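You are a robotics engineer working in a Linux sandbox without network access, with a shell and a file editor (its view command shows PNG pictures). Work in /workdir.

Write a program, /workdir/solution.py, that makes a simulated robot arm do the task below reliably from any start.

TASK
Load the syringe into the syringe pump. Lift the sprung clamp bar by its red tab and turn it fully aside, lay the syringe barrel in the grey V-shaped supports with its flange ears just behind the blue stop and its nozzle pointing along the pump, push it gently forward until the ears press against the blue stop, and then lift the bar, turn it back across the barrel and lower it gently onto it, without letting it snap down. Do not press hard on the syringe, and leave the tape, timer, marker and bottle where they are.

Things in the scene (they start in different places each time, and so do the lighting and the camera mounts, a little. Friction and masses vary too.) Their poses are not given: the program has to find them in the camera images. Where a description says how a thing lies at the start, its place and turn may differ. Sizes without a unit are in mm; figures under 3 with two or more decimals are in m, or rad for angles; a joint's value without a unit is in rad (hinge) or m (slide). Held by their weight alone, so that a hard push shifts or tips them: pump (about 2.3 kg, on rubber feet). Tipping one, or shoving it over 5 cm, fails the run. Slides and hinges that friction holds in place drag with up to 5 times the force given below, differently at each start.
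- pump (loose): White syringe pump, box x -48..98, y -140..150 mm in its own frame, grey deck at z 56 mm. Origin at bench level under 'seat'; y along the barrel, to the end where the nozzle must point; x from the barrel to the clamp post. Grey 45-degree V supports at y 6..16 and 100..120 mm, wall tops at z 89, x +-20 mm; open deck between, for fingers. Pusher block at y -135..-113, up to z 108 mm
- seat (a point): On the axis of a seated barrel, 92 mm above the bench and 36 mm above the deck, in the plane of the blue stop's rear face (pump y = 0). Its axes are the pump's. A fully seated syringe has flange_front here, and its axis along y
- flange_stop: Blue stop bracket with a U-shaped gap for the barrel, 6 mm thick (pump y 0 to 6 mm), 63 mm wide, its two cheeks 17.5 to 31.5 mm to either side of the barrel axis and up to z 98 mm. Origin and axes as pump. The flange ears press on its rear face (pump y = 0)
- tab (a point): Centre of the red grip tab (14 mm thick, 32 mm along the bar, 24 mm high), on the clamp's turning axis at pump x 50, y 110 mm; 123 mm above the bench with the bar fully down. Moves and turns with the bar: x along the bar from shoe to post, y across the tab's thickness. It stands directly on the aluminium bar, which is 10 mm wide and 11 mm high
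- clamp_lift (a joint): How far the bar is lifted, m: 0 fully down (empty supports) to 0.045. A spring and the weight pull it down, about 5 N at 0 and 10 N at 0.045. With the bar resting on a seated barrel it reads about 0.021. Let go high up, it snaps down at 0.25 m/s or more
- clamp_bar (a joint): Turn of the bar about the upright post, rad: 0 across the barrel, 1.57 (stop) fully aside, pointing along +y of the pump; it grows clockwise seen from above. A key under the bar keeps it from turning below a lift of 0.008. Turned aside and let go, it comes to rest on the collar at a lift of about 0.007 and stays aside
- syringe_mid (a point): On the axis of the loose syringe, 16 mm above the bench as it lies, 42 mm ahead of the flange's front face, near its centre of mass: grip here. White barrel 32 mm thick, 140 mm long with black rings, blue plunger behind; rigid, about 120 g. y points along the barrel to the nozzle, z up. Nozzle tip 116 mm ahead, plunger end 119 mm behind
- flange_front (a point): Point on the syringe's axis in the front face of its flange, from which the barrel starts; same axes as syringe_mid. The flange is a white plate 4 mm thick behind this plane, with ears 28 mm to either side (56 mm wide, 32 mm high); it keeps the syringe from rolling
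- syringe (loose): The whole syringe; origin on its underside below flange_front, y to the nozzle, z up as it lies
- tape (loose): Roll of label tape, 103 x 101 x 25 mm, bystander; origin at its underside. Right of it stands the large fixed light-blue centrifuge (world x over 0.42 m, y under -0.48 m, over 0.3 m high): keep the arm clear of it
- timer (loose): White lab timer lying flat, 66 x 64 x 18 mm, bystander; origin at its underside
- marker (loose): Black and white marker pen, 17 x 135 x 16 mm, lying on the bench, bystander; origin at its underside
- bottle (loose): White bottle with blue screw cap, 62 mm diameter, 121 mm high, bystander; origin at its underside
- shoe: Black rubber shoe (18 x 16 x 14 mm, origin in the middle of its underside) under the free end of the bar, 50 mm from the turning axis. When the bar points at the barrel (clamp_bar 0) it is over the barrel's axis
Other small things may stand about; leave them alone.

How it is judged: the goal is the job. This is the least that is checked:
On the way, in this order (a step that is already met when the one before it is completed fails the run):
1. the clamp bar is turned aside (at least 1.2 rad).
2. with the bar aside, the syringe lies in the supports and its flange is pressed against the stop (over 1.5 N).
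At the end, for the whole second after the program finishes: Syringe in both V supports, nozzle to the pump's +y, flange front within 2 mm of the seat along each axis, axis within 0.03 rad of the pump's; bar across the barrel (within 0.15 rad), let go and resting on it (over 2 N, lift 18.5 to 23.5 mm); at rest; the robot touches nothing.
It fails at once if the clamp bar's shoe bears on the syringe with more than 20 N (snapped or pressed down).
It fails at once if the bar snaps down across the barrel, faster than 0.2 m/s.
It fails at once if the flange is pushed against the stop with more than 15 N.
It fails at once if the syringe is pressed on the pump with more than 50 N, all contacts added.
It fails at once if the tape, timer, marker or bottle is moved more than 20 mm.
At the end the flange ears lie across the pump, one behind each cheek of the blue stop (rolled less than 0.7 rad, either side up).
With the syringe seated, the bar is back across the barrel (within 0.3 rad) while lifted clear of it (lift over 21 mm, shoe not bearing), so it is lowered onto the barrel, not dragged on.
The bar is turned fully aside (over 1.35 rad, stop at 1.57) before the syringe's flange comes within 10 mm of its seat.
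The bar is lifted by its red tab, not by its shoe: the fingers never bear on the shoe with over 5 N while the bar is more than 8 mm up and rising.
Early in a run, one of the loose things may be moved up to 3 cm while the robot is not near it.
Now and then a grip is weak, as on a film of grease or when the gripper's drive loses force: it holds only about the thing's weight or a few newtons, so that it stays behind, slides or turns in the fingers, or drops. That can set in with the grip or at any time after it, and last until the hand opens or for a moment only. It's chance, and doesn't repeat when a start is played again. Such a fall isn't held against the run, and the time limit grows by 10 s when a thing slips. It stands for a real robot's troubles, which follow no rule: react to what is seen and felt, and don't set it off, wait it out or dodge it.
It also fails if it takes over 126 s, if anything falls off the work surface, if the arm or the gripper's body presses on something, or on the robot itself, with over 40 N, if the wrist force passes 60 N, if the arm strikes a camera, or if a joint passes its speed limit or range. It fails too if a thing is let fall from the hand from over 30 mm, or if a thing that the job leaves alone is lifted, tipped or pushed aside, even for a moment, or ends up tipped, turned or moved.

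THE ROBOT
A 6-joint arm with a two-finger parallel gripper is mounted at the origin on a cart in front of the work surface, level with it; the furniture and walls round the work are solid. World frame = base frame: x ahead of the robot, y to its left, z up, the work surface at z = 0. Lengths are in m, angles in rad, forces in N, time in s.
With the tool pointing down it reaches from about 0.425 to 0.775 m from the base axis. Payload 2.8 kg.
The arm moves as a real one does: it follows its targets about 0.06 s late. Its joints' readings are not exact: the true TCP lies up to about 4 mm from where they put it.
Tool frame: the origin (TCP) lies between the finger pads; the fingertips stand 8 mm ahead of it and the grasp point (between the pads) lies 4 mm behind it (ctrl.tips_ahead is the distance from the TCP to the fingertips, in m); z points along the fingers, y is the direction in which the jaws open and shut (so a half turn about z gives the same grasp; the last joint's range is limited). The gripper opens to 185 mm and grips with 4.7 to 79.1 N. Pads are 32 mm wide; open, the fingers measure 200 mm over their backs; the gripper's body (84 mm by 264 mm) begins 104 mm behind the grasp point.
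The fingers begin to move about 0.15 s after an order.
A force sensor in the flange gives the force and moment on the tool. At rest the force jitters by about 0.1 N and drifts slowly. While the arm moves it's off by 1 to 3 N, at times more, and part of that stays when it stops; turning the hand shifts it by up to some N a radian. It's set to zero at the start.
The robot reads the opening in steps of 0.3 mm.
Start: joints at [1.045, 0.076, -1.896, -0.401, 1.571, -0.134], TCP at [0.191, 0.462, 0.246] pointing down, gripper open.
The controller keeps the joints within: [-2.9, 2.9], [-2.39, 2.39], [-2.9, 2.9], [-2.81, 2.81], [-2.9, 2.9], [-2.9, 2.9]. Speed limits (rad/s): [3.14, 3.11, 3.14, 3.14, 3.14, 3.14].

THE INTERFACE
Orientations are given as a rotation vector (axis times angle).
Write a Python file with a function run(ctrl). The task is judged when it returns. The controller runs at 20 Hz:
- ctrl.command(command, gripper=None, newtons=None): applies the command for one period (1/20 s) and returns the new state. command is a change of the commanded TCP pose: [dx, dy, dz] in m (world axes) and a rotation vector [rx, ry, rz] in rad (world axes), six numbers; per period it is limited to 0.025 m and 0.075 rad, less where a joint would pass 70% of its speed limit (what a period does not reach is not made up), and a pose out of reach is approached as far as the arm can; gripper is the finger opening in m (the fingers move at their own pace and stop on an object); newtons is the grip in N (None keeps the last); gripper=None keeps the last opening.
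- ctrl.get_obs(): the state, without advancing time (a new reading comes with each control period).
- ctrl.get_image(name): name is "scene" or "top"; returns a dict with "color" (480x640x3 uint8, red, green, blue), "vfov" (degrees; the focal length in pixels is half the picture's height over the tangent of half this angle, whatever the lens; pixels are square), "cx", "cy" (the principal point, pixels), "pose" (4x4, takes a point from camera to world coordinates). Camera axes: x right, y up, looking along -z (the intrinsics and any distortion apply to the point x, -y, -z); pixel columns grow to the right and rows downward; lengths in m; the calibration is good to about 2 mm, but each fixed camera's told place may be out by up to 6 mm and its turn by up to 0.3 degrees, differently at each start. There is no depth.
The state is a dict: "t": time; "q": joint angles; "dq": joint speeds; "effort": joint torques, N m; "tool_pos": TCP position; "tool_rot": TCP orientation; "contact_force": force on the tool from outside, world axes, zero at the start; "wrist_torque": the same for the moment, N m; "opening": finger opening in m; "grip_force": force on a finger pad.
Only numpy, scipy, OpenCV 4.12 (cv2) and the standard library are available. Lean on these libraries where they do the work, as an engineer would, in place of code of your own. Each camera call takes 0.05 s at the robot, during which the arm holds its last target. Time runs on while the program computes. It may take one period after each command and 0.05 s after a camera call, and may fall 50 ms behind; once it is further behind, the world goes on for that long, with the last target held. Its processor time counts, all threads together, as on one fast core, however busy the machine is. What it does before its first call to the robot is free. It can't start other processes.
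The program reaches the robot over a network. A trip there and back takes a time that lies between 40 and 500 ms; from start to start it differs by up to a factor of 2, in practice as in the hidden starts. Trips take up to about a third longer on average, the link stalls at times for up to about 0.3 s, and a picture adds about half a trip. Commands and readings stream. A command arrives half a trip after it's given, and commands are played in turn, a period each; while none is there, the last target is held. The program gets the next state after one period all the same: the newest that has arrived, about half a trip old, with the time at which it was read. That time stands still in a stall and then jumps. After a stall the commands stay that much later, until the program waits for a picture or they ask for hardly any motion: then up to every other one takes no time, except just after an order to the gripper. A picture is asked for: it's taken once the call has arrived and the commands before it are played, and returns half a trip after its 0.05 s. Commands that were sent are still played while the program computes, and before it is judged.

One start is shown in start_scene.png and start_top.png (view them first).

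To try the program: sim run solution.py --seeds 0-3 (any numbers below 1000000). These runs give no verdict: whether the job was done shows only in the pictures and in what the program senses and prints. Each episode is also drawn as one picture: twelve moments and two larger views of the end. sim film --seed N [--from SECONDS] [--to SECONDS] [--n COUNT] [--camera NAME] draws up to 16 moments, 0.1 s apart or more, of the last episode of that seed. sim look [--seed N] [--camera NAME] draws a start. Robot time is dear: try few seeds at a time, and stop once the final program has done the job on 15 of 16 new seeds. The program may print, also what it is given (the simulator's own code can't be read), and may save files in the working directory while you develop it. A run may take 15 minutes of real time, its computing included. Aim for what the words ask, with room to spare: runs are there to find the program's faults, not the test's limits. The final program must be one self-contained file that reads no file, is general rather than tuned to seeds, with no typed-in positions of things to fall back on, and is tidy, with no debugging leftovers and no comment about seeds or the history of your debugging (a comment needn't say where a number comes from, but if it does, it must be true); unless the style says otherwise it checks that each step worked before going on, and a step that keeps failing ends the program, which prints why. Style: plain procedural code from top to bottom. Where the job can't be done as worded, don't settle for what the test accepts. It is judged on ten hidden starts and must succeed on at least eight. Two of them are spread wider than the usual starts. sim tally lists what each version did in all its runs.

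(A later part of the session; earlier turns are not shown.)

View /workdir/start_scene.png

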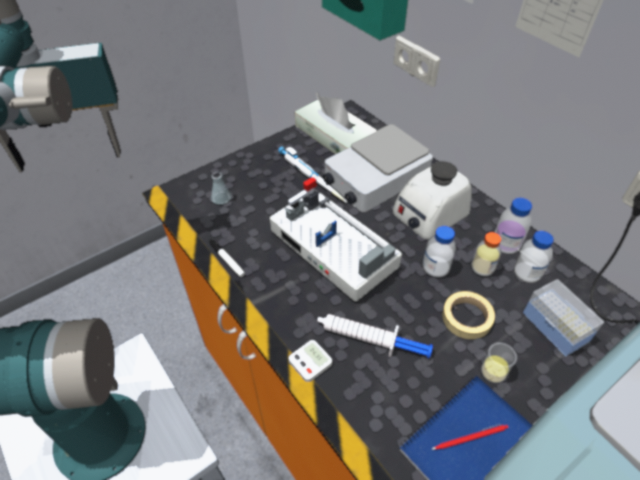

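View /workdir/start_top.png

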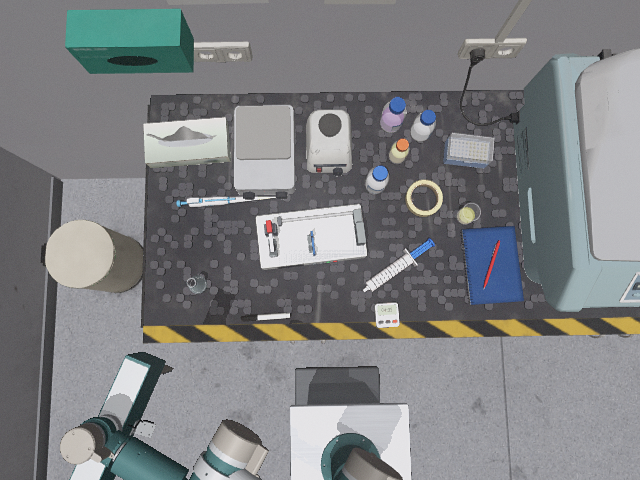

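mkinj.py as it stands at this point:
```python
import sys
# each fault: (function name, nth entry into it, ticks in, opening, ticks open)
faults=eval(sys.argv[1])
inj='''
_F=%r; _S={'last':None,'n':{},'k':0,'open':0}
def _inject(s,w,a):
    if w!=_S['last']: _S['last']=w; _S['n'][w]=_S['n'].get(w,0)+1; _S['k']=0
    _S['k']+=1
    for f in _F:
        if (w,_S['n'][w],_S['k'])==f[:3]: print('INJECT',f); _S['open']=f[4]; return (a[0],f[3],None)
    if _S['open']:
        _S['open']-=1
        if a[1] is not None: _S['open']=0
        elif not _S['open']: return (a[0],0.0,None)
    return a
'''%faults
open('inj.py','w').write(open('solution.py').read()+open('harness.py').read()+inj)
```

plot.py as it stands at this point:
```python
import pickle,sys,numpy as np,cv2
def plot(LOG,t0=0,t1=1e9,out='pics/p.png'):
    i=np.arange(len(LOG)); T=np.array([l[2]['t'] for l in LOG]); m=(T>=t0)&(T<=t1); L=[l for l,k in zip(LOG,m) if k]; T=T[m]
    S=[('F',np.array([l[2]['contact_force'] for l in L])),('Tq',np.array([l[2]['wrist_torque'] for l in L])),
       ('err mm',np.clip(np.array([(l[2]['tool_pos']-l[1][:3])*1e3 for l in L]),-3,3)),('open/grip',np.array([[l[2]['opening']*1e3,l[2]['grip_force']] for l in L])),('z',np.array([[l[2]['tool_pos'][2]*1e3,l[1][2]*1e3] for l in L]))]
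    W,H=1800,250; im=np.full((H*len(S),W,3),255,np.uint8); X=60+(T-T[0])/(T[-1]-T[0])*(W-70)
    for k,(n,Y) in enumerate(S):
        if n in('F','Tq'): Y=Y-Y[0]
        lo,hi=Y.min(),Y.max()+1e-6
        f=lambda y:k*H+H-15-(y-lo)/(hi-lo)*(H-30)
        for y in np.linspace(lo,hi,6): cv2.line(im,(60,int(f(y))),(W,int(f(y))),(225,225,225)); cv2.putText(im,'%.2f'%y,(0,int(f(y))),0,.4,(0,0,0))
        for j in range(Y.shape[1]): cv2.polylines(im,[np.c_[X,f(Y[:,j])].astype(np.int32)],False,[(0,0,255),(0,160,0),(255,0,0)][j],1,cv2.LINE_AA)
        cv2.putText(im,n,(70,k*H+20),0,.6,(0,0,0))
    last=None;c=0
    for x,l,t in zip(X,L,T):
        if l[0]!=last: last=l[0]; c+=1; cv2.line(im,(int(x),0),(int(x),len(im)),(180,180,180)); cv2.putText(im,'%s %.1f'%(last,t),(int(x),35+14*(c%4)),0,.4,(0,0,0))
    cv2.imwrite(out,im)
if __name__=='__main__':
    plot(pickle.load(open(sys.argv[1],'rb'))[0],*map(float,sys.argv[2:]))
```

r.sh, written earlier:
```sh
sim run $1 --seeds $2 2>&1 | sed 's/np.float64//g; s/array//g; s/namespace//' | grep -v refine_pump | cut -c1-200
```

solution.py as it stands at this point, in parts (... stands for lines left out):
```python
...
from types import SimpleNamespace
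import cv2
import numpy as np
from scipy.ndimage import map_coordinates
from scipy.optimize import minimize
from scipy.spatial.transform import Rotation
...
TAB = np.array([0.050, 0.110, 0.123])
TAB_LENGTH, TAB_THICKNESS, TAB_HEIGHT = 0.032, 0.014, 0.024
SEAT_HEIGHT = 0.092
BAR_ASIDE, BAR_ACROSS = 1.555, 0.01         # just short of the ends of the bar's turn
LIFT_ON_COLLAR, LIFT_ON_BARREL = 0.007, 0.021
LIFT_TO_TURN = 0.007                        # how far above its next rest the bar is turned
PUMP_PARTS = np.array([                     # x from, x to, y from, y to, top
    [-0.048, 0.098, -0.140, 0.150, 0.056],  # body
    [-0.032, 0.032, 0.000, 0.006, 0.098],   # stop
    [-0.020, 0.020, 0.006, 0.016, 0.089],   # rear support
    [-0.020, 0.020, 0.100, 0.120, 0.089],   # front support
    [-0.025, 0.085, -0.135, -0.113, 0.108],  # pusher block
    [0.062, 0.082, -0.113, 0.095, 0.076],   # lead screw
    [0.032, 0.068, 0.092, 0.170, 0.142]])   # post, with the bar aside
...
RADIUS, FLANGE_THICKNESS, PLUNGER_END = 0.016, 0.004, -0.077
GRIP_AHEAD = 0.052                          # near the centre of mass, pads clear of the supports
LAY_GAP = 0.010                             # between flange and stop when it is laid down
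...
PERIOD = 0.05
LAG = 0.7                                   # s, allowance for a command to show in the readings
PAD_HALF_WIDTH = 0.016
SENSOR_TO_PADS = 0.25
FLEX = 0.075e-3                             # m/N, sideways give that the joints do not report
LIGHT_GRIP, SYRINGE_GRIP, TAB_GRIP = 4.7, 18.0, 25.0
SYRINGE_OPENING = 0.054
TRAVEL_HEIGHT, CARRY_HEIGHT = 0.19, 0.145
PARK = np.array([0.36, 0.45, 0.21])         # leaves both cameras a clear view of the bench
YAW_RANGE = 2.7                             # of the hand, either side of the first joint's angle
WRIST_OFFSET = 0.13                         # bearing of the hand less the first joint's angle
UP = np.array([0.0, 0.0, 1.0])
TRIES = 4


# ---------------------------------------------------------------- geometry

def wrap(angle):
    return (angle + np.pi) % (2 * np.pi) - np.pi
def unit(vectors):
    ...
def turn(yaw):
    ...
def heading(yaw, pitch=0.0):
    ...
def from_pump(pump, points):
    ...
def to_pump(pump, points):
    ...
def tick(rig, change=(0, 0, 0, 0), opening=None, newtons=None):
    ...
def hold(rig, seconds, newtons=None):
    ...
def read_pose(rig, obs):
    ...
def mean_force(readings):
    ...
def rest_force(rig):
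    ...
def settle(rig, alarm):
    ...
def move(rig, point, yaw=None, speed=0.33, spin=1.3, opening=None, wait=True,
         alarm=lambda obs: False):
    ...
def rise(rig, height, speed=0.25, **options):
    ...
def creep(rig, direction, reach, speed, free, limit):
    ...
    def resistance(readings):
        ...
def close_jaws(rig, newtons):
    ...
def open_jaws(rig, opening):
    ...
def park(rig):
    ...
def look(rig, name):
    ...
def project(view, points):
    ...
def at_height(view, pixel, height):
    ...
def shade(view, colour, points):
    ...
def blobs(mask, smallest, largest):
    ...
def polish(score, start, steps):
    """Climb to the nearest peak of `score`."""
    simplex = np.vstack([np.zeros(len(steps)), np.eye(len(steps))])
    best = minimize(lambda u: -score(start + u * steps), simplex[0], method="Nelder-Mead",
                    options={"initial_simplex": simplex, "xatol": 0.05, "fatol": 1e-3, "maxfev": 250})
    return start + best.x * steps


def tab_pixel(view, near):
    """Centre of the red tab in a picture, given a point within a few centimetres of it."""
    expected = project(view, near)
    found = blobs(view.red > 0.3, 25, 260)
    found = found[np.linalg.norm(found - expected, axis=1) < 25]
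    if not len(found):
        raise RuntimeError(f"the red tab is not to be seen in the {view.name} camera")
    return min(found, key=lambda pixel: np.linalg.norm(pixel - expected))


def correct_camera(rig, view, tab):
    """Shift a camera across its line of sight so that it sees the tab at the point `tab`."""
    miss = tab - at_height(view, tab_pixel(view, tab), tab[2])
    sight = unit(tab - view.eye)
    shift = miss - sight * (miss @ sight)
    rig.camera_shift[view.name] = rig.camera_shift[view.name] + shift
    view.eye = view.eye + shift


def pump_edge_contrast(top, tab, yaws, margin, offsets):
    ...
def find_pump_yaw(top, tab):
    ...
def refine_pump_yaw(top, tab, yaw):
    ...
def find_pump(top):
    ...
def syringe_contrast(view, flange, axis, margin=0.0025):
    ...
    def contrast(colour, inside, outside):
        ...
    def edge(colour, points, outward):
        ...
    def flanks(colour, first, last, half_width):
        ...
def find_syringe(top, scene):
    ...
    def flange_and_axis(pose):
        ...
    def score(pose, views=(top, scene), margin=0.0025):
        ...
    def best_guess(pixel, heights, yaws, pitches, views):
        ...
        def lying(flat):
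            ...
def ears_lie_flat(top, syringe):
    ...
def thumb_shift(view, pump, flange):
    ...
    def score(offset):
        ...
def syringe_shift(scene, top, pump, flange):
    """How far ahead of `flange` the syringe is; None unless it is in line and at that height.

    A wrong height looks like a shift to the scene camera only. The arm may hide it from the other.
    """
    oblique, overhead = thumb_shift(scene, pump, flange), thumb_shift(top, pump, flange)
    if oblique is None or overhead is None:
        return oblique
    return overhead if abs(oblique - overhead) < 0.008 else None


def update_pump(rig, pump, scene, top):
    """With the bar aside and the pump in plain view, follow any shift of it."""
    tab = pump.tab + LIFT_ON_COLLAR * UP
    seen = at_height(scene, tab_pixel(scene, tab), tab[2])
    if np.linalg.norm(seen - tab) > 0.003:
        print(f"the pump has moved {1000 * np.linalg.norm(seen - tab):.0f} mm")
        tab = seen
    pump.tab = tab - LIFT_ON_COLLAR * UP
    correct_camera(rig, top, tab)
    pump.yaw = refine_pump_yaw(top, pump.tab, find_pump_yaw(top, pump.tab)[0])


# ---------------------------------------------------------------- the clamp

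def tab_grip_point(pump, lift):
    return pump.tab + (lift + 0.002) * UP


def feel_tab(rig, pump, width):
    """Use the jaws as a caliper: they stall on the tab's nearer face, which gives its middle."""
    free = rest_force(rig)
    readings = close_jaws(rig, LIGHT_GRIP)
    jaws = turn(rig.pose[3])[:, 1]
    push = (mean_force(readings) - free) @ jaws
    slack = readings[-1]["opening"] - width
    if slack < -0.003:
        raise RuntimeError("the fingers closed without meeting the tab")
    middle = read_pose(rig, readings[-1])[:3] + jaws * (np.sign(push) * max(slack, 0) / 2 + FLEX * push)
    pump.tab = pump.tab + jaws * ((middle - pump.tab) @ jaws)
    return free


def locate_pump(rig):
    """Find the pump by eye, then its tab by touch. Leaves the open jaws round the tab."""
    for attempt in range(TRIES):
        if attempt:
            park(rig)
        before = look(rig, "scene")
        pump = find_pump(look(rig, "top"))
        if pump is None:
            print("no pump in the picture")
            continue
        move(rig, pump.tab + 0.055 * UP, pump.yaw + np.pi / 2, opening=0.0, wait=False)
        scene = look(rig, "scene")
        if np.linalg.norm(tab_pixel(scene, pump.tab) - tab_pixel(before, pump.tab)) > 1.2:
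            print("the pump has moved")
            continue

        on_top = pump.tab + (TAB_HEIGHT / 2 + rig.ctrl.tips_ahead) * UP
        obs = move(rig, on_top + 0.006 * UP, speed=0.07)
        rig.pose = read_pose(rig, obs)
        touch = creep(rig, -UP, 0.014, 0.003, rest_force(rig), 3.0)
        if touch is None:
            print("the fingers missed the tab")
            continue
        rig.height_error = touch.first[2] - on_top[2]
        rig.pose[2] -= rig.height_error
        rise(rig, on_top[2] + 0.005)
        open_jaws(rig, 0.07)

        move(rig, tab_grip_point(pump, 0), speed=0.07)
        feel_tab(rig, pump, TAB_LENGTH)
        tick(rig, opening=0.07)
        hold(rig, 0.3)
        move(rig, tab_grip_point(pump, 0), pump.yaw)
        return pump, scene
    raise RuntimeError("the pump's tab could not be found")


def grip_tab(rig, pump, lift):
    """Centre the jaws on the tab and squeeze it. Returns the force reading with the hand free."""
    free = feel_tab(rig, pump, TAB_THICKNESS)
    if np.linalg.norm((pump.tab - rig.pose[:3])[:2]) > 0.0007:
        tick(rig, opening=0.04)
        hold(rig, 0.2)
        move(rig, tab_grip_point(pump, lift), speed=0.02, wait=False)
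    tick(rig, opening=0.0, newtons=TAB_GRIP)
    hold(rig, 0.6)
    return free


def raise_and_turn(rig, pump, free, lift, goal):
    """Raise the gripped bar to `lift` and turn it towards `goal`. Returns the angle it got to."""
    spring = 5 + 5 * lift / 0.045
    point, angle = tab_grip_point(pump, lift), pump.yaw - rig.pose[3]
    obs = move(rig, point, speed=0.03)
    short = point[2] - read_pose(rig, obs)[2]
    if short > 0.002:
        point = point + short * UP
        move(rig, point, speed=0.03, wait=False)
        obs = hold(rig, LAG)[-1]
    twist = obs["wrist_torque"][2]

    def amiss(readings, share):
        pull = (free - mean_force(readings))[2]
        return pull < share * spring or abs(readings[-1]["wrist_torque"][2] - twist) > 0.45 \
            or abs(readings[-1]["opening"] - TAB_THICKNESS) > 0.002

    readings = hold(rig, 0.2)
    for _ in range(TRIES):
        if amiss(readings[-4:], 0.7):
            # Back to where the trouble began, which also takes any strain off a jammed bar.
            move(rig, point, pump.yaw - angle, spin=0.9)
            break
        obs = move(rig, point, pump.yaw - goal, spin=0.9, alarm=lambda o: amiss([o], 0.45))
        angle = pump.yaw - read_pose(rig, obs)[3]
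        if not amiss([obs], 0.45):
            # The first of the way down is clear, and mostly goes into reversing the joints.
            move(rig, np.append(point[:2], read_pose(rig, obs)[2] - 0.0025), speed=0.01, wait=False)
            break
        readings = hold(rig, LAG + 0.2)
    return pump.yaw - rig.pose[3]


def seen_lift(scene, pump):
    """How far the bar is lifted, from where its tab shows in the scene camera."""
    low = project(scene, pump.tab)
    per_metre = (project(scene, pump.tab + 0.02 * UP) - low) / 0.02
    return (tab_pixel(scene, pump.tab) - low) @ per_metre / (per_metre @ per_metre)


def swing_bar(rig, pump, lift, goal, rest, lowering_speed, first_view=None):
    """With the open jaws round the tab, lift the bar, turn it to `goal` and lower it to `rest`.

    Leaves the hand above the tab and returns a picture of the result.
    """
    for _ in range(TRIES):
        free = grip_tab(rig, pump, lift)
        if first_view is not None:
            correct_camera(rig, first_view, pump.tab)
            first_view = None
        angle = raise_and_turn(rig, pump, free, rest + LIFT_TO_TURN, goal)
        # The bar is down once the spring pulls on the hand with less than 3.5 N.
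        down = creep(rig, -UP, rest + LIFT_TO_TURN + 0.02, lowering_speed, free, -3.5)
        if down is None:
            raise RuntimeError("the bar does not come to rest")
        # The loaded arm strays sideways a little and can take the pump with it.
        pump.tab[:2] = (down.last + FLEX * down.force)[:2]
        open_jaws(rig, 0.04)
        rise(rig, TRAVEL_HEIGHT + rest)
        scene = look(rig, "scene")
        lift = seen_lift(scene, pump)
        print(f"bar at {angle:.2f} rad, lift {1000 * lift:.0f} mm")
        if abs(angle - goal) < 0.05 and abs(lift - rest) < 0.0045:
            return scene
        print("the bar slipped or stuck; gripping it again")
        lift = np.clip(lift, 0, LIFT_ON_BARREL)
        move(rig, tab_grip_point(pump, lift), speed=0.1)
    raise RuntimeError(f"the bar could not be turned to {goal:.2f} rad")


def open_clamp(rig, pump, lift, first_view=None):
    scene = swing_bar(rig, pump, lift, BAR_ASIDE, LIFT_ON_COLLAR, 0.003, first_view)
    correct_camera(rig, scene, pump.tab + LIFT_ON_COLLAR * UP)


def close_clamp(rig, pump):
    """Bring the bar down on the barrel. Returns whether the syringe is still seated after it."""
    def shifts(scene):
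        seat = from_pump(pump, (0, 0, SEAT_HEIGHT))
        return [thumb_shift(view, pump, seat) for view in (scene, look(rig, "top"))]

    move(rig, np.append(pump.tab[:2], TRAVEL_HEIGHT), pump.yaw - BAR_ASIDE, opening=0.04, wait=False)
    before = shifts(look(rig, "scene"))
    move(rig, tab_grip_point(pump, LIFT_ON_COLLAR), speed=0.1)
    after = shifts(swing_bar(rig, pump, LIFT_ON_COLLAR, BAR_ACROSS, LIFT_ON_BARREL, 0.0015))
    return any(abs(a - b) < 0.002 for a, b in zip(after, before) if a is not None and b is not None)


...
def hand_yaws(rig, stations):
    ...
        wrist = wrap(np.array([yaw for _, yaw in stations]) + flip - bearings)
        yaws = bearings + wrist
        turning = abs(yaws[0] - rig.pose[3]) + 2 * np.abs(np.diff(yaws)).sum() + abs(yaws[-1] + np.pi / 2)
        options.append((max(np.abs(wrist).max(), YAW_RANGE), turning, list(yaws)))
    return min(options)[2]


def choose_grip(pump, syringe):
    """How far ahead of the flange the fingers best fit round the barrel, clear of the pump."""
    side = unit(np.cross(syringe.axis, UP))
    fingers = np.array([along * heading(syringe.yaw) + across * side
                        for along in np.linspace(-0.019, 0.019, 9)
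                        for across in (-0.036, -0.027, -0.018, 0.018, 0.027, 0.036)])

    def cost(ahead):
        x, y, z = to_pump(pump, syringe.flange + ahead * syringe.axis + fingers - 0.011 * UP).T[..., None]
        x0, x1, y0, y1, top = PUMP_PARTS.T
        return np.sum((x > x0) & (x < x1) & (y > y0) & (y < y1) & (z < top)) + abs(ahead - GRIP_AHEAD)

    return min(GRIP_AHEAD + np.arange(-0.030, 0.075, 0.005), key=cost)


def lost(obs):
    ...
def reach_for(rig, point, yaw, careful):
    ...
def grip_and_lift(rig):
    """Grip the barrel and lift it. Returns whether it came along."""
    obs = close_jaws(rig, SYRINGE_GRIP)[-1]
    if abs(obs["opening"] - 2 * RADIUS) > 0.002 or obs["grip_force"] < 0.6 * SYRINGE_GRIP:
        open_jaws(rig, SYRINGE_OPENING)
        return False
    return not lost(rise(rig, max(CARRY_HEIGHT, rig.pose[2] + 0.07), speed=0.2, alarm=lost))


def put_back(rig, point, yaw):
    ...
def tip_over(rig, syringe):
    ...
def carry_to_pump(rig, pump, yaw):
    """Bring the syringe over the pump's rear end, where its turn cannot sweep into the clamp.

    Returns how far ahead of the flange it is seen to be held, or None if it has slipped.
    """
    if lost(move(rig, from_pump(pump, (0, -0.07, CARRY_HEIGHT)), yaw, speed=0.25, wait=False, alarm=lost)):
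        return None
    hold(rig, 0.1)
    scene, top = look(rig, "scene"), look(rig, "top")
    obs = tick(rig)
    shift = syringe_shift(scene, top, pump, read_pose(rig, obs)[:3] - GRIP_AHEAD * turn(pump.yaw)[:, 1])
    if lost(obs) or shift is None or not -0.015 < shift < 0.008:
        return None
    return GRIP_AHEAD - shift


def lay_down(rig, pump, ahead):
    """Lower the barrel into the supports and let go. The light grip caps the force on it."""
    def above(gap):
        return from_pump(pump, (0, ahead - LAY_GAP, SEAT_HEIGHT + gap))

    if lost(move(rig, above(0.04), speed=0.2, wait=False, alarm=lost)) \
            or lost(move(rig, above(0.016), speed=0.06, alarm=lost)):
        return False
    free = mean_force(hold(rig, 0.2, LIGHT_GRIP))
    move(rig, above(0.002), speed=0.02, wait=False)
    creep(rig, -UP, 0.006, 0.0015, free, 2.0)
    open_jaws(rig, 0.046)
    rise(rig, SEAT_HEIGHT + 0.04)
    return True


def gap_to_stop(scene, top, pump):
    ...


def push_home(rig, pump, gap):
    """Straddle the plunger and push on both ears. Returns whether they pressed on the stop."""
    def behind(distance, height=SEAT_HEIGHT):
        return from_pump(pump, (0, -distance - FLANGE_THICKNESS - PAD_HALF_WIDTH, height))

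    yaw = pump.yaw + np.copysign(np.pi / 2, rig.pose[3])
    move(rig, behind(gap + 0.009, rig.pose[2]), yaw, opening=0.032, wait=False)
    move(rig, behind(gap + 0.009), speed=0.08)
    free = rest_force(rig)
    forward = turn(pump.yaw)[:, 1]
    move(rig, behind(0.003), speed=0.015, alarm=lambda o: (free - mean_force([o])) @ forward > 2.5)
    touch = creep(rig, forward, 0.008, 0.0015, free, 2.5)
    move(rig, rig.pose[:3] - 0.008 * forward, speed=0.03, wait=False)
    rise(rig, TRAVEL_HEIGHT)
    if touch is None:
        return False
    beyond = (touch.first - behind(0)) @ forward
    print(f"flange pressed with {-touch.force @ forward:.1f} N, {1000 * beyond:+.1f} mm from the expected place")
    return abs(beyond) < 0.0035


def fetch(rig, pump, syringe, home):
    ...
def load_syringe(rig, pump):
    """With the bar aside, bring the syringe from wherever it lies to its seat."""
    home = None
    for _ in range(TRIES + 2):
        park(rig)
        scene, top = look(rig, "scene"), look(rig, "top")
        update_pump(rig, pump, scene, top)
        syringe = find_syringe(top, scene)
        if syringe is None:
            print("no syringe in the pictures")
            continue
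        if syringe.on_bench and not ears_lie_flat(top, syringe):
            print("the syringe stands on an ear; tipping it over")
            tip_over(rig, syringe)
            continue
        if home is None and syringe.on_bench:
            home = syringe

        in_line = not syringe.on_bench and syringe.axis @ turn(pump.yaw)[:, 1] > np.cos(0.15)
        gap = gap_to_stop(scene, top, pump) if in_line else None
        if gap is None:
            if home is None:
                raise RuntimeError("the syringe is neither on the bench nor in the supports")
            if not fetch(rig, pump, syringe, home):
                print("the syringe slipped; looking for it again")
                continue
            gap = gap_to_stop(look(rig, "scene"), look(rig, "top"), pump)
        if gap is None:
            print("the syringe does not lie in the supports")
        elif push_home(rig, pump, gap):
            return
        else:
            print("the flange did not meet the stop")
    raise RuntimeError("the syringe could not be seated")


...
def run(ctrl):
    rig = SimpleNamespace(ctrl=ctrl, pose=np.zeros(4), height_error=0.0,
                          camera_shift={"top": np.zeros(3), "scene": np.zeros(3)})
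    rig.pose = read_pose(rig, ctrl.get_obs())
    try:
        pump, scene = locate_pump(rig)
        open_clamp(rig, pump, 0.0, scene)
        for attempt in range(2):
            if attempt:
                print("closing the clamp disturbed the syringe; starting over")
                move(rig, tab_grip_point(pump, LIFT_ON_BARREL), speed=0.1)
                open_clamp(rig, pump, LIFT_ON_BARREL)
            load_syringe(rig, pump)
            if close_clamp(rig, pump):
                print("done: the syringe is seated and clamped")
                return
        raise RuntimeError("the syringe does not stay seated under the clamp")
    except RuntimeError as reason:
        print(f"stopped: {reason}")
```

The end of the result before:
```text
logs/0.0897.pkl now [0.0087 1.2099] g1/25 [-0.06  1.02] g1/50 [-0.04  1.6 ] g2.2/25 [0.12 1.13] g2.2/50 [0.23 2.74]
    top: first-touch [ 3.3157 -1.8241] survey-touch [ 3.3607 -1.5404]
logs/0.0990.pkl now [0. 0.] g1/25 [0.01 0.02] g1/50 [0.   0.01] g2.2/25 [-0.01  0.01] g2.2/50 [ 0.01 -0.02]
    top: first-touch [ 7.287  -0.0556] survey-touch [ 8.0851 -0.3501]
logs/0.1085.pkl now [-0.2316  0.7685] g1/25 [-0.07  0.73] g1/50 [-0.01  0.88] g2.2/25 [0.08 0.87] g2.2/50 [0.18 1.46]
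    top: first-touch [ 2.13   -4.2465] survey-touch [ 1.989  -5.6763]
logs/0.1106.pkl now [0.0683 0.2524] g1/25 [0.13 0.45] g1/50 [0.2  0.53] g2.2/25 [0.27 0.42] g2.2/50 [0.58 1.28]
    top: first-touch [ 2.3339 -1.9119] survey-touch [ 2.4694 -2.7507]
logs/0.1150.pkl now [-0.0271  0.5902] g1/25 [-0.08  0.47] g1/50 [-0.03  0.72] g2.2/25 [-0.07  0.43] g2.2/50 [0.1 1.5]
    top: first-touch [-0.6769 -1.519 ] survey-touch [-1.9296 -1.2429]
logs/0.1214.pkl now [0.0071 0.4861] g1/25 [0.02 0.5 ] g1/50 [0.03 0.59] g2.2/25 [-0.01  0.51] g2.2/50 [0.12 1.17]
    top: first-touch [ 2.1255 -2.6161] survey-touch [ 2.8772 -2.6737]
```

```bash
cd /workdir; python3 - <<'E'
s=open('solution.py').read()
def rep(a,b):
    global s
    assert s.count(a)==1,(a,s.count(a))
    s=s.replace(a,b)
def cut(a,b,new):
    global s
    i=s.index(a); j=s.index(b,i); s=s[:i]+new+s[j:]
cut('def tab_pixel','def correct_camera','''def tab_pixel(view, near, required=True):
    """Centre of the red tab in a picture, given a point within a few centimetres of it."""
    expected = project(view, near)
    found = [p for p in blobs(view.red > 0.3, 25, 260) if np.linalg.norm(p - expected) < 25]
    if required and not found:
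        raise RuntimeError(f"the red tab is not to be seen in the {view.name} camera")
    return min(found, key=lambda pixel: np.linalg.norm(pixel - expected), default=None)


''')
cut('def update_pump','# ---------------------------------------------------------------- the clamp','''def follow_pump(pump, top, *others):
    """With the bar aside, move the pump to where `top` sees it if every view shows a shift."""
    tab = pump.tab + LIFT_ON_COLLAR * UP
    for view in (*others, top):
        pixel = tab_pixel(view, tab, required=False)
        if pixel is None or np.linalg.norm(pixel - project(view, tab)) < SHIFT_PIXELS:
            return
    print("the pump has moved")
    pump.tab = at_height(top, pixel, tab[2]) - LIFT_ON_COLLAR * UP
    pump.yaw = refine_pump_yaw(top, pump.tab, pump.yaw)


''')
rep("UP = np.array([0.0, 0.0, 1.0])\n","\nSHIFT_PIXELS = 2.2                          # shadows alone can move the tab's image by over one\nUP = np.array([0.0, 0.0, 1.0])\n")
rep('''        before = look(rig, "scene")
        pump = find_pump(look(rig, "top"))
''','''        before, top = look(rig, "scene"), look(rig, "top")
        pump = find_pump(top)
''')
rep("tab_pixel(before, pump.tab)) > 1.2:","tab_pixel(before, pump.tab)) > SHIFT_PIXELS:")
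rep('''        move(rig, tab_grip_point(pump, 0), pump.yaw)
        return pump, scene
''','''        move(rig, tab_grip_point(pump, 0), pump.yaw)
        free = feel_tab(rig, pump, TAB_THICKNESS)
        for view in (scene, top):
            correct_camera(rig, view, pump.tab)
        return pump, free
''')
rep('''"""Find the pump by eye, then its tab by touch. Leaves the open jaws round the tab."""''',
'''"""Find the pump by eye, then its tab by touch, and correct the cameras with that.

    Leaves the jaws on the tab. Returns the pump and the force reading with the hand free.
    """''')
rep('''def feel_tab(rig, pump, width):
    """Use the jaws as a caliper: they stall on the tab's nearer face, which gives its middle."""''',
'''def feel_tab(rig, pump, width):
    """Use the jaws as a caliper: they stall on the tab's nearer face, which gives its middle.

    Returns the force reading from before they touched.
    """''')
cut('def grip_tab','def raise_and_turn','''def reach_for_tab(rig, pump, lift):
    """From above the tab, come down and close the jaws lightly on it."""
    move(rig, tab_grip_point(pump, lift), speed=0.1)
    return feel_tab(rig, pump, TAB_THICKNESS)


def squeeze_tab(rig, pump, lift):
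    if np.linalg.norm((pump.tab - rig.pose[:3])[:2]) > 0.0007:
        tick(rig, opening=0.04)
        hold(rig, 0.2)
        move(rig, tab_grip_point(pump, lift), speed=0.02, wait=False)
    tick(rig, opening=0.0, newtons=TAB_GRIP)
    hold(rig, 0.6)


''')
cut('def swing_bar','def close_clamp','''def swing_bar(rig, pump, free, lift, goal, rest, lowering_speed):
    """With the jaws on the tab, lift the bar, turn it to `goal` and lower it to `rest`.

    Leaves the hand above the tab and returns a picture of the result.
    """
    for attempt in range(TRIES):
        if attempt:
            print("the bar slipped or stuck; gripping it again")
            lift = np.clip(seen_lift(scene, pump), 0, LIFT_ON_BARREL)
            free = reach_for_tab(rig, pump, lift)
        squeeze_tab(rig, pump, lift)
        angle = raise_and_turn(rig, pump, free, rest + LIFT_TO_TURN, goal)
        # The bar is down once the spring pulls on the hand with less than 3.5 N.
        down = creep(rig, -UP, rest + LIFT_TO_TURN + 0.02, lowering_speed, free, -3.5)
        if down is None:
            raise RuntimeError("the bar does not come to rest")
        # The loaded arm strays sideways a little and can take the pump with it.
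        pump.tab[:2] = (down.last + FLEX * down.force)[:2]
        open_jaws(rig, 0.04)
        rise(rig, TRAVEL_HEIGHT + rest)
        scene = look(rig, "scene")
        felt, seen = down.first[2] - tab_grip_point(pump, 0)[2], seen_lift(scene, pump)
        print(f"bar at {angle:.2f} rad, lift felt {1000 * felt:.1f} mm, seen {1000 * seen:.0f} mm")
        # A slip on the way down spoils what is felt, and shadows can spoil what is seen.
        if abs(angle - goal) < 0.05 and (abs(felt - rest) < 0.0025 or abs(seen - rest) < 0.004):
            return scene
    raise RuntimeError(f"the bar could not be turned to {goal:.2f} rad")


def open_clamp(rig, pump, free, lift):
    scene = swing_bar(rig, pump, free, lift, BAR_ASIDE, LIFT_ON_COLLAR, 0.003)
    correct_camera(rig, scene, pump.tab + LIFT_ON_COLLAR * UP)


''')
rep('''    move(rig, tab_grip_point(pump, LIFT_ON_COLLAR), speed=0.1)
    after = shifts(swing_bar(rig, pump, LIFT_ON_COLLAR,''','''    free = reach_for_tab(rig, pump, LIFT_ON_COLLAR)
    after = shifts(swing_bar(rig, pump, free, LIFT_ON_COLLAR,''')
rep('''        update_pump(rig, pump, scene, top)
''','''        follow_pump(pump, top, scene)
        correct_camera(rig, top, pump.tab + LIFT_ON_COLLAR * UP)
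        pump.yaw = refine_pump_yaw(top, pump.tab, find_pump_yaw(top, pump.tab)[0])
''')
rep('''    if lost(obs) or shift is None or not -0.015 < shift < 0.008:
        return None
''','''    if lost(obs) or shift is None or not -0.015 < shift < 0.008:
        return None
    follow_pump(pump, top)
''')
rep("if lost(move(rig, above(0.04), speed=0.2,","yaw = rig.pose[3] + wrap(2 * (pump.yaw + np.pi / 2 - rig.pose[3])) / 2\n    if lost(move(rig, above(0.04), yaw, speed=0.2,")
rep('''    yaw = pump.yaw + np.copysign(np.pi / 2, rig.pose[3])
    move(rig, behind(gap + 0.009, rig.pose[2]), yaw, opening=0.032, wait=False)
    move(rig, behind(gap + 0.009), speed=0.08)
''','''    move(rig, behind(gap + 0.012, rig.pose[2]), yaw_along(rig, pump), opening=0.032, wait=False)
    move(rig, behind(gap + 0.012), speed=0.08)
''')
rep("yaw = rig.pose[3] + wrap(2 * (pump.yaw + np.pi / 2 - rig.pose[3])) / 2\n    if lost(move(rig, above(0.04), yaw,","if lost(move(rig, above(0.04), yaw_along(rig, pump),")
rep('''def choose_grip''','''def yaw_along(rig, pump):
    """The nearest yaw of the hand that has the jaws shut across the pump."""
    return rig.pose[3] + wrap(2 * (pump.yaw + np.pi / 2 - rig.pose[3])) / 2


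def choose_grip''')
rep("abs(oblique - overhead) < 0.008","abs(oblique - overhead) < 0.009")
rep('''    if abs(obs["opening"] - 2 * RADIUS) > 0.002 or obs["grip_force"] < 0.6 * SYRINGE_GRIP:
''','''    # A fallen barrel can be wedged askew between the pads until it is lifted.
    if lost(obs) or obs["opening"] > 2 * RADIUS + 0.01 or obs["grip_force"] < 0.6 * SYRINGE_GRIP:
''')
rep('''        pump, scene = locate_pump(rig)
        open_clamp(rig, pump, 0.0, scene)
''','''        pump, free = locate_pump(rig)
        open_clamp(rig, pump, free, 0.0)
''')
rep('''                move(rig, tab_grip_point(pump, LIFT_ON_BARREL), speed=0.1)
                open_clamp(rig, pump, LIFT_ON_BARREL)
''','''                open_clamp(rig, pump, reach_for_tab(rig, pump, LIFT_ON_BARREL), LIFT_ON_BARREL)
''')
open('solution.py','w').write(s)
E
python3 -m pyflakes solution.py 2>&1 | head;  python3 mkinj.py "[('lay_down',1,1,0.04,8)]"; sh r.sh inj.py 7
```

```text
solution.py:554:38: undefined name 'scene'
seed 7: ran (112.57 s, 0.24 s of it while the program computed)
  peaks (forces smoothed over 0.04 s; joint_speed as a share of its limit): {'wrist_N': 11.81, 'joint_speed': 0.63}
  printed:
    0.0     find_pump (tab=([0.6098, 0.256 , 0.123 ]), yaw=(-0.10862239899082524))
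    2.9 the pump has moved
    5.2     find_pump (tab=([0.6325, 0.264 , 0.123 ]), yaw=(-0.1069626024265432))
    12.9     creep (first=([0.6329, 0.2645, 0.1431]), last=([0.6332, 0.2646, 0.1429]), force=([-5.7065, -2.051 ,  8.8949]))
    29.7     creep (first=([0.6315, 0.2665, 0.1327]), last=([0.632 , 0.2666, 0.1327]), force=([-11.1359,  -5.4894,   0.7089]))
    30.9 bar at 1.56 rad, lift felt 7.7 mm, seen 8 mm
    33.0     find_syringe (flange=([ 0.485 , -0.0859,  0.016 ]), axis=([-0.5886, -0.8085,  0.    ]), yaw=(-2.2000761941196574), on_bench=np.True_)
    44.9     thumb_shift 0.0002597274780273715
    44.9     thumb_shift -0.002138793945312474
    44.9 INJECT ('lay_down', 1, 1, 0.04, 8)
    45.8 the syringe slipped; looking for it again
    47.9     find_syringe (flange=([0.5544, 0.0567, 0.1191]), axis=([ 0.1583,  0.9553, -0.2498]), yaw=(1.4065437967855565), on_bench=np.False_)
    47.9     choose_grip 0.052000000000000005
    56.0     creep None
    57.3 returning the fallen syringe to the bench for a proper grip
    71.3     thumb_shift 0.0017349777221679983
    71.3     thumb_shift -0.0009522094726562232
    77.1     creep (first=([0.5742, 0.2055, 0.0923]), last=([0.5743, 0.2054, 0.0921]), force=([-2.9594, -1.1412,  7.1471]))
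    78.0     thumb_shift 0.0032649650573730775
    78.0     thumb_shift 0.0021728515625000296
    85.7     creep (first=([0.5668, 0.1426, 0.0925]), last=([0.5668, 0.1426, 0.0925]), force=([-2.8691, -5.4245,  2.9634]))
    86.8 flange pressed with 5.7 N, -0.2 mm from the expected place
    87.6     thumb_shift 0.001660305023193389
    87.6     thumb_shift 1.3012886047391036e-05
    109.1     creep (first=([0.6351, 0.2673, 0.1458]), last=([0.6353, 0.2674, 0.1458]), force=([-9.7342, -5.1628, -3.1034]))
    110.2 bar at 0.01 rad, lift felt 20.8 mm, seen 22 mm
    110.2     thumb_shift 0.0022263298034668265
    110.2     thumb_shift -6.145477294919099e-05
    110.2 done: the syringe is seated and clamped
    110.2 shift {'top': ([-0.0036,  0.0018, -0.0004]), 'scene': ([-0.0008,  0.0016,  0.0011])} dz 6.034897082057844e-05
    110.2 logs/0.0897.pkl
seed 7 drawn, picture: /workdir/pics/film_13_7.png
1 run
```

```bash
cd /workdir; python3 plot.py logs/0.0897.pkl 86 112; python3 mkinj.py "[('raise_and_turn',2,62,0.016,6)]"; sh r.sh inj.py 8;  python3 mkinj.py "[('carry_to_pump',1,32,0.04,8)]"; sh r.sh inj.py 9;  python3 mkinj.py "[('lay_down',1,10,0.04,8)]"; sh r.sh inj.py 10
```

View /workdir/pics/p.png

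```text
seed 8: ran (103.3 s, 0.23 s of it while the program computed)
  peaks (forces smoothed over 0.04 s; joint_speed as a share of its limit): {'wrist_N': 35.87, 'joint_speed': 0.57}
  printed:
    0.0     find_pump (tab=([0.5015, 0.2605, 0.123 ]), yaw=(0.11413855140115801))
    7.8     creep (first=([0.502, 0.261, 0.143]), last=([0.5024, 0.2611, 0.1429]), force=([-6.4078, -2.3877, 11.4209]))
    24.9     creep (first=([0.5031, 0.2628, 0.1329]), last=([0.5036, 0.263 , 0.1329]), force=([-10.218 ,  -5.7019,   2.4782]))
    26.0 bar at 1.55 rad, lift felt 7.9 mm, seen 5 mm
    27.8     find_syringe (flange=([ 0.6015, -0.1081,  0.016 ]), axis=([-0.7811, -0.6244,  0.    ]), yaw=(-2.467196676971568), on_bench=np.True_)
    38.7     thumb_shift -0.0013704528808593482
    38.7     thumb_shift -0.004830574035644508
    48.0     creep (first=([0.46  , 0.1946, 0.0913]), last=([0.46  , 0.1946, 0.0913]), force=([0.7513, 0.0877, 2.0675]))
    49.0     thumb_shift 0.0031175231933594054
    49.0     thumb_shift 0.0012850646972656537
    57.0     creep (first=([0.467 , 0.1281, 0.0928]), last=([0.467 , 0.1281, 0.0928]), force=([-1.3085, -6.2694,  2.3278]))
    58.1 flange pressed with 6.1 N, +0.0 mm from the expected place
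    58.9     thumb_shift 0.0006153259277344036
    58.9     thumb_shift -0.0009208984374999732
    65.7 INJECT ('raise_and_turn', 2, 62, 0.016, 6)
    68.7     creep (first=([0.5043, 0.2631, 0.1543]), last=([0.5044, 0.2632, 0.1542]), force=([-8.3812, -1.8699, -1.0002]))
    69.7 bar at 0.01 rad, lift felt 29.3 mm, seen 20 mm
    69.7     thumb_shift -0.004017463684082007
    69.7     thumb_shift -0.007199729919433572
    69.7 closing the clamp disturbed the syringe; starting over
    77.1     creep (first=([0.5065, 0.2637, 0.145 ]), last=([0.5065, 0.2637, 0.145 ]), force=([-17.7411,  -9.4644,  29.8293]))
    78.1 bar at 0.01 rad, lift felt 20.0 mm, seen 18 mm
    78.1 the bar slipped or stuck; gripping it again
    84.8     creep (first=([0.5063, 0.2636, 0.1432]), last=([0.5063, 0.2636, 0.1432]), force=([-10.9215,  -7.695 ,  15.5514]))
    85.9 bar at 0.01 rad, lift felt 18.2 mm, seen 19 mm
    85.9 the bar slipped or stuck; gripping it again
    92.6     creep (first=([0.5071, 0.2636, 0.1435]), last=([0.5071, 0.2636, 0.1435]), force=([-14.8873,  -7.0002,  19.2917]))
    93.7 bar at 0.01 rad, lift felt 18.5 mm, seen 19 mm
    93.7 the bar slipped or stuck; gripping it again
    100.4     creep (first=([0.507 , 0.2636, 0.1432]), last=([0.507 , 0.2635, 0.1432]), force=([-11.9391,  -6.5238,  11.2971]))
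    101.5 bar at 0.01 rad, lift felt 18.2 mm, seen 19 mm
    101.5 stopped: the bar could not be turned to 1.55 rad
    101.5 shift {'top': ([-0.002 ,  0.0034,  0.0002]), 'scene': ([-0.0086,  0.0031, -0.0014])} dz 3.2252862959936124e-05
    101.5 logs/0.0888.pkl
seed 8 drawn, picture: /workdir/pics/film_14_8.png
1 run
seed 9: ran (107.36 s, 0.38 s of it while the program computed)
  peaks (forces smoothed over 0.04 s; joint_speed as a share of its limit): {'wrist_N': 15.35, 'joint_speed': 0.41}
  printed:
    0.0     find_pump (tab=([0.6103, 0.2477, 0.123 ]), yaw=(0.1078318795698833))
    8.1     creep (first=([0.6107, 0.2481, 0.1431]), last=([0.6111, 0.2482, 0.1429]), force=([-5.3792, -1.6201,  8.7887]))
    22.9     creep (first=([0.6012, 0.2482, 0.1327]), last=([0.6014, 0.2483, 0.1326]), force=([-11.2441,  -4.1212,   4.3071]))
    24.1 bar at 1.56 rad, lift felt 7.7 mm, seen 7 mm
    26.1     find_syringe (flange=([ 0.5126, -0.235 ,  0.016 ]), axis=([0.9997, 0.0253, 0.    ]), yaw=(0.025267618501215665), on_bench=np.True_)
    35.6 INJECT ('carry_to_pump', 1, 32, 0.04, 8)
    37.1     thumb_shift None
    37.1     thumb_shift None
    37.2 the syringe slipped; looking for it again
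    39.8     find_syringe (flange=([0.5597, 0.0084, 0.1301]), axis=([ 0.0543,  0.9883, -0.1428]), yaw=(1.515874209779735), on_bench=np.False_)
    39.8     choose_grip 0.052000000000000005
    47.9     creep None
    49.2 returning the fallen syringe to the bench for a proper grip
    55.1 the syringe slipped; looking for it again
    59.6     find_syringe (flange=([ 0.5083, -0.236 ,  0.016 ]), axis=([1.    , 0.0057, 0.    ]), yaw=(0.005727618493230548), on_bench=np.True_)
    70.9     thumb_shift 0.0028655443191528624
    70.9     thumb_shift 0.0029375000000000304
    77.1     creep (first=([0.559 , 0.1723, 0.0922]), last=([0.5591, 0.1724, 0.092 ]), force=([-1.2851, -0.8818,  7.1781]))
    78.0     thumb_shift 0.002867599487304718
    78.0     thumb_shift 0.002277442932128936
    85.6     creep (first=([0.5651, 0.1128, 0.0926]), last=([0.5651, 0.1128, 0.0926]), force=([ 1.1796, -5.7554,  0.0595]))
    86.7 flange pressed with 5.8 N, -0.6 mm from the expected place
    87.5     thumb_shift 0.00045350646972659026
    87.5     thumb_shift -2.0446777343722246e-05
    104.0     creep (first=([0.6026, 0.2486, 0.1458]), last=([0.6027, 0.2486, 0.1457]), force=([-11.1677,  -4.1829,  -1.2469]))
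    105.2 bar at 0.01 rad, lift felt 20.8 mm, seen 20 mm
    105.2     thumb_shift 0.0013184928894043255
    105.2     thumb_shift 0.00017243957519534026
    105.2 done: the syringe is seated and clamped
    105.2 shift {'top': ([-0.0092,  0.0007, -0.0016]), 'scene': ([-0.0014, -0.0032, -0.004 ])} dz 6.380439258960036e-05
    105.2 logs/0.1002.pkl
seed 9 drawn, picture: /workdir/pics/film_15_9.png
1 run
seed 10: ran (112.9 s, 0.32 s of it while the program computed)
  peaks (forces smoothed over 0.04 s; joint_speed as a share of its limit): {'wrist_N': 20.61, 'joint_speed': 0.63}
  printed:
    0.0     find_pump (tab=([0.6201, 0.1379, 0.123 ]), yaw=(-0.14217375854796957))
    9.6     creep (first=([0.6205, 0.1385, 0.143 ]), last=([0.6211, 0.1386, 0.1428]), force=([-6.7889, -0.6484, 11.1693]))
    29.8     creep (first=([0.6054, 0.1471, 0.133 ]), last=([0.6061, 0.1472, 0.1329]), force=([-14.8448,  -3.2969,   5.1197]))
    31.0 bar at 1.56 rad, lift felt 8.0 mm, seen 6 mm
    33.6     find_syringe (flange=([ 0.4512, -0.2059,  0.016 ]), axis=([-0.7418, -0.6707,  0.    ]), yaw=(-2.4064851914198466), on_bench=np.True_)
    46.7     thumb_shift -0.0019043331146239974
    46.7     thumb_shift -0.0030800704956054437
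    47.1 INJECT ('lay_down', 1, 10, 0.04, 8)
    48.2 the syringe slipped; looking for it again
    50.8     find_syringe (flange=([0.5317, 0.008 , 0.1045]), axis=([ 0.1644,  0.9763, -0.1406]), yaw=(1.4040049659005296), on_bench=np.False_)
    50.8     thumb_shift -0.014034914016723618
    50.8     thumb_shift -0.030123901367187497
    50.8     choose_grip 0.07700000000000001
    59.7     creep None
    61.1 returning the fallen syringe to the bench for a proper grip
    75.9     thumb_shift -0.001944580078124974
    75.9     thumb_shift -0.0018332254886626938
    81.5     creep (first=([0.5461, 0.0891, 0.0935]), last=([0.5458, 0.0892, 0.0925]), force=([-5.2068,  0.6078,  5.722 ]))
    82.6     thumb_shift -0.00033219909667965976
    82.6     thumb_shift 0.0008265590667724896
    91.5     creep (first=([0.5366, 0.026 , 0.0928]), last=([0.5366, 0.026 , 0.0928]), force=([-1.6045, -6.0371,  0.11  ]))
    92.5 flange pressed with 6.2 N, +0.2 mm from the expected place
    93.3     thumb_shift 0.00104511260986331
    93.3     thumb_shift -0.0005117526054382046
    109.0     creep (first=([0.6044, 0.1475, 0.1455]), last=([0.6045, 0.1475, 0.1453]), force=([-11.2015,   1.3328,   1.0701]))
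    110.3 bar at 0.01 rad, lift felt 20.5 mm, seen 18 mm
    110.3     thumb_shift -0.0002278509140014371
    110.3     thumb_shift -0.001483093261718723
    110.3 done: the syringe is seated and clamped
    110.3 shift {'top': ([-0.0022, -0.0003, -0.0001]), 'scene': ([-0.0061, -0.0018, -0.0053])} dz 2.9142620514205353e-05
    110.3 logs/0.0905.pkl
seed 10 drawn, picture: /workdir/pics/film_16_10.png
1 run
```

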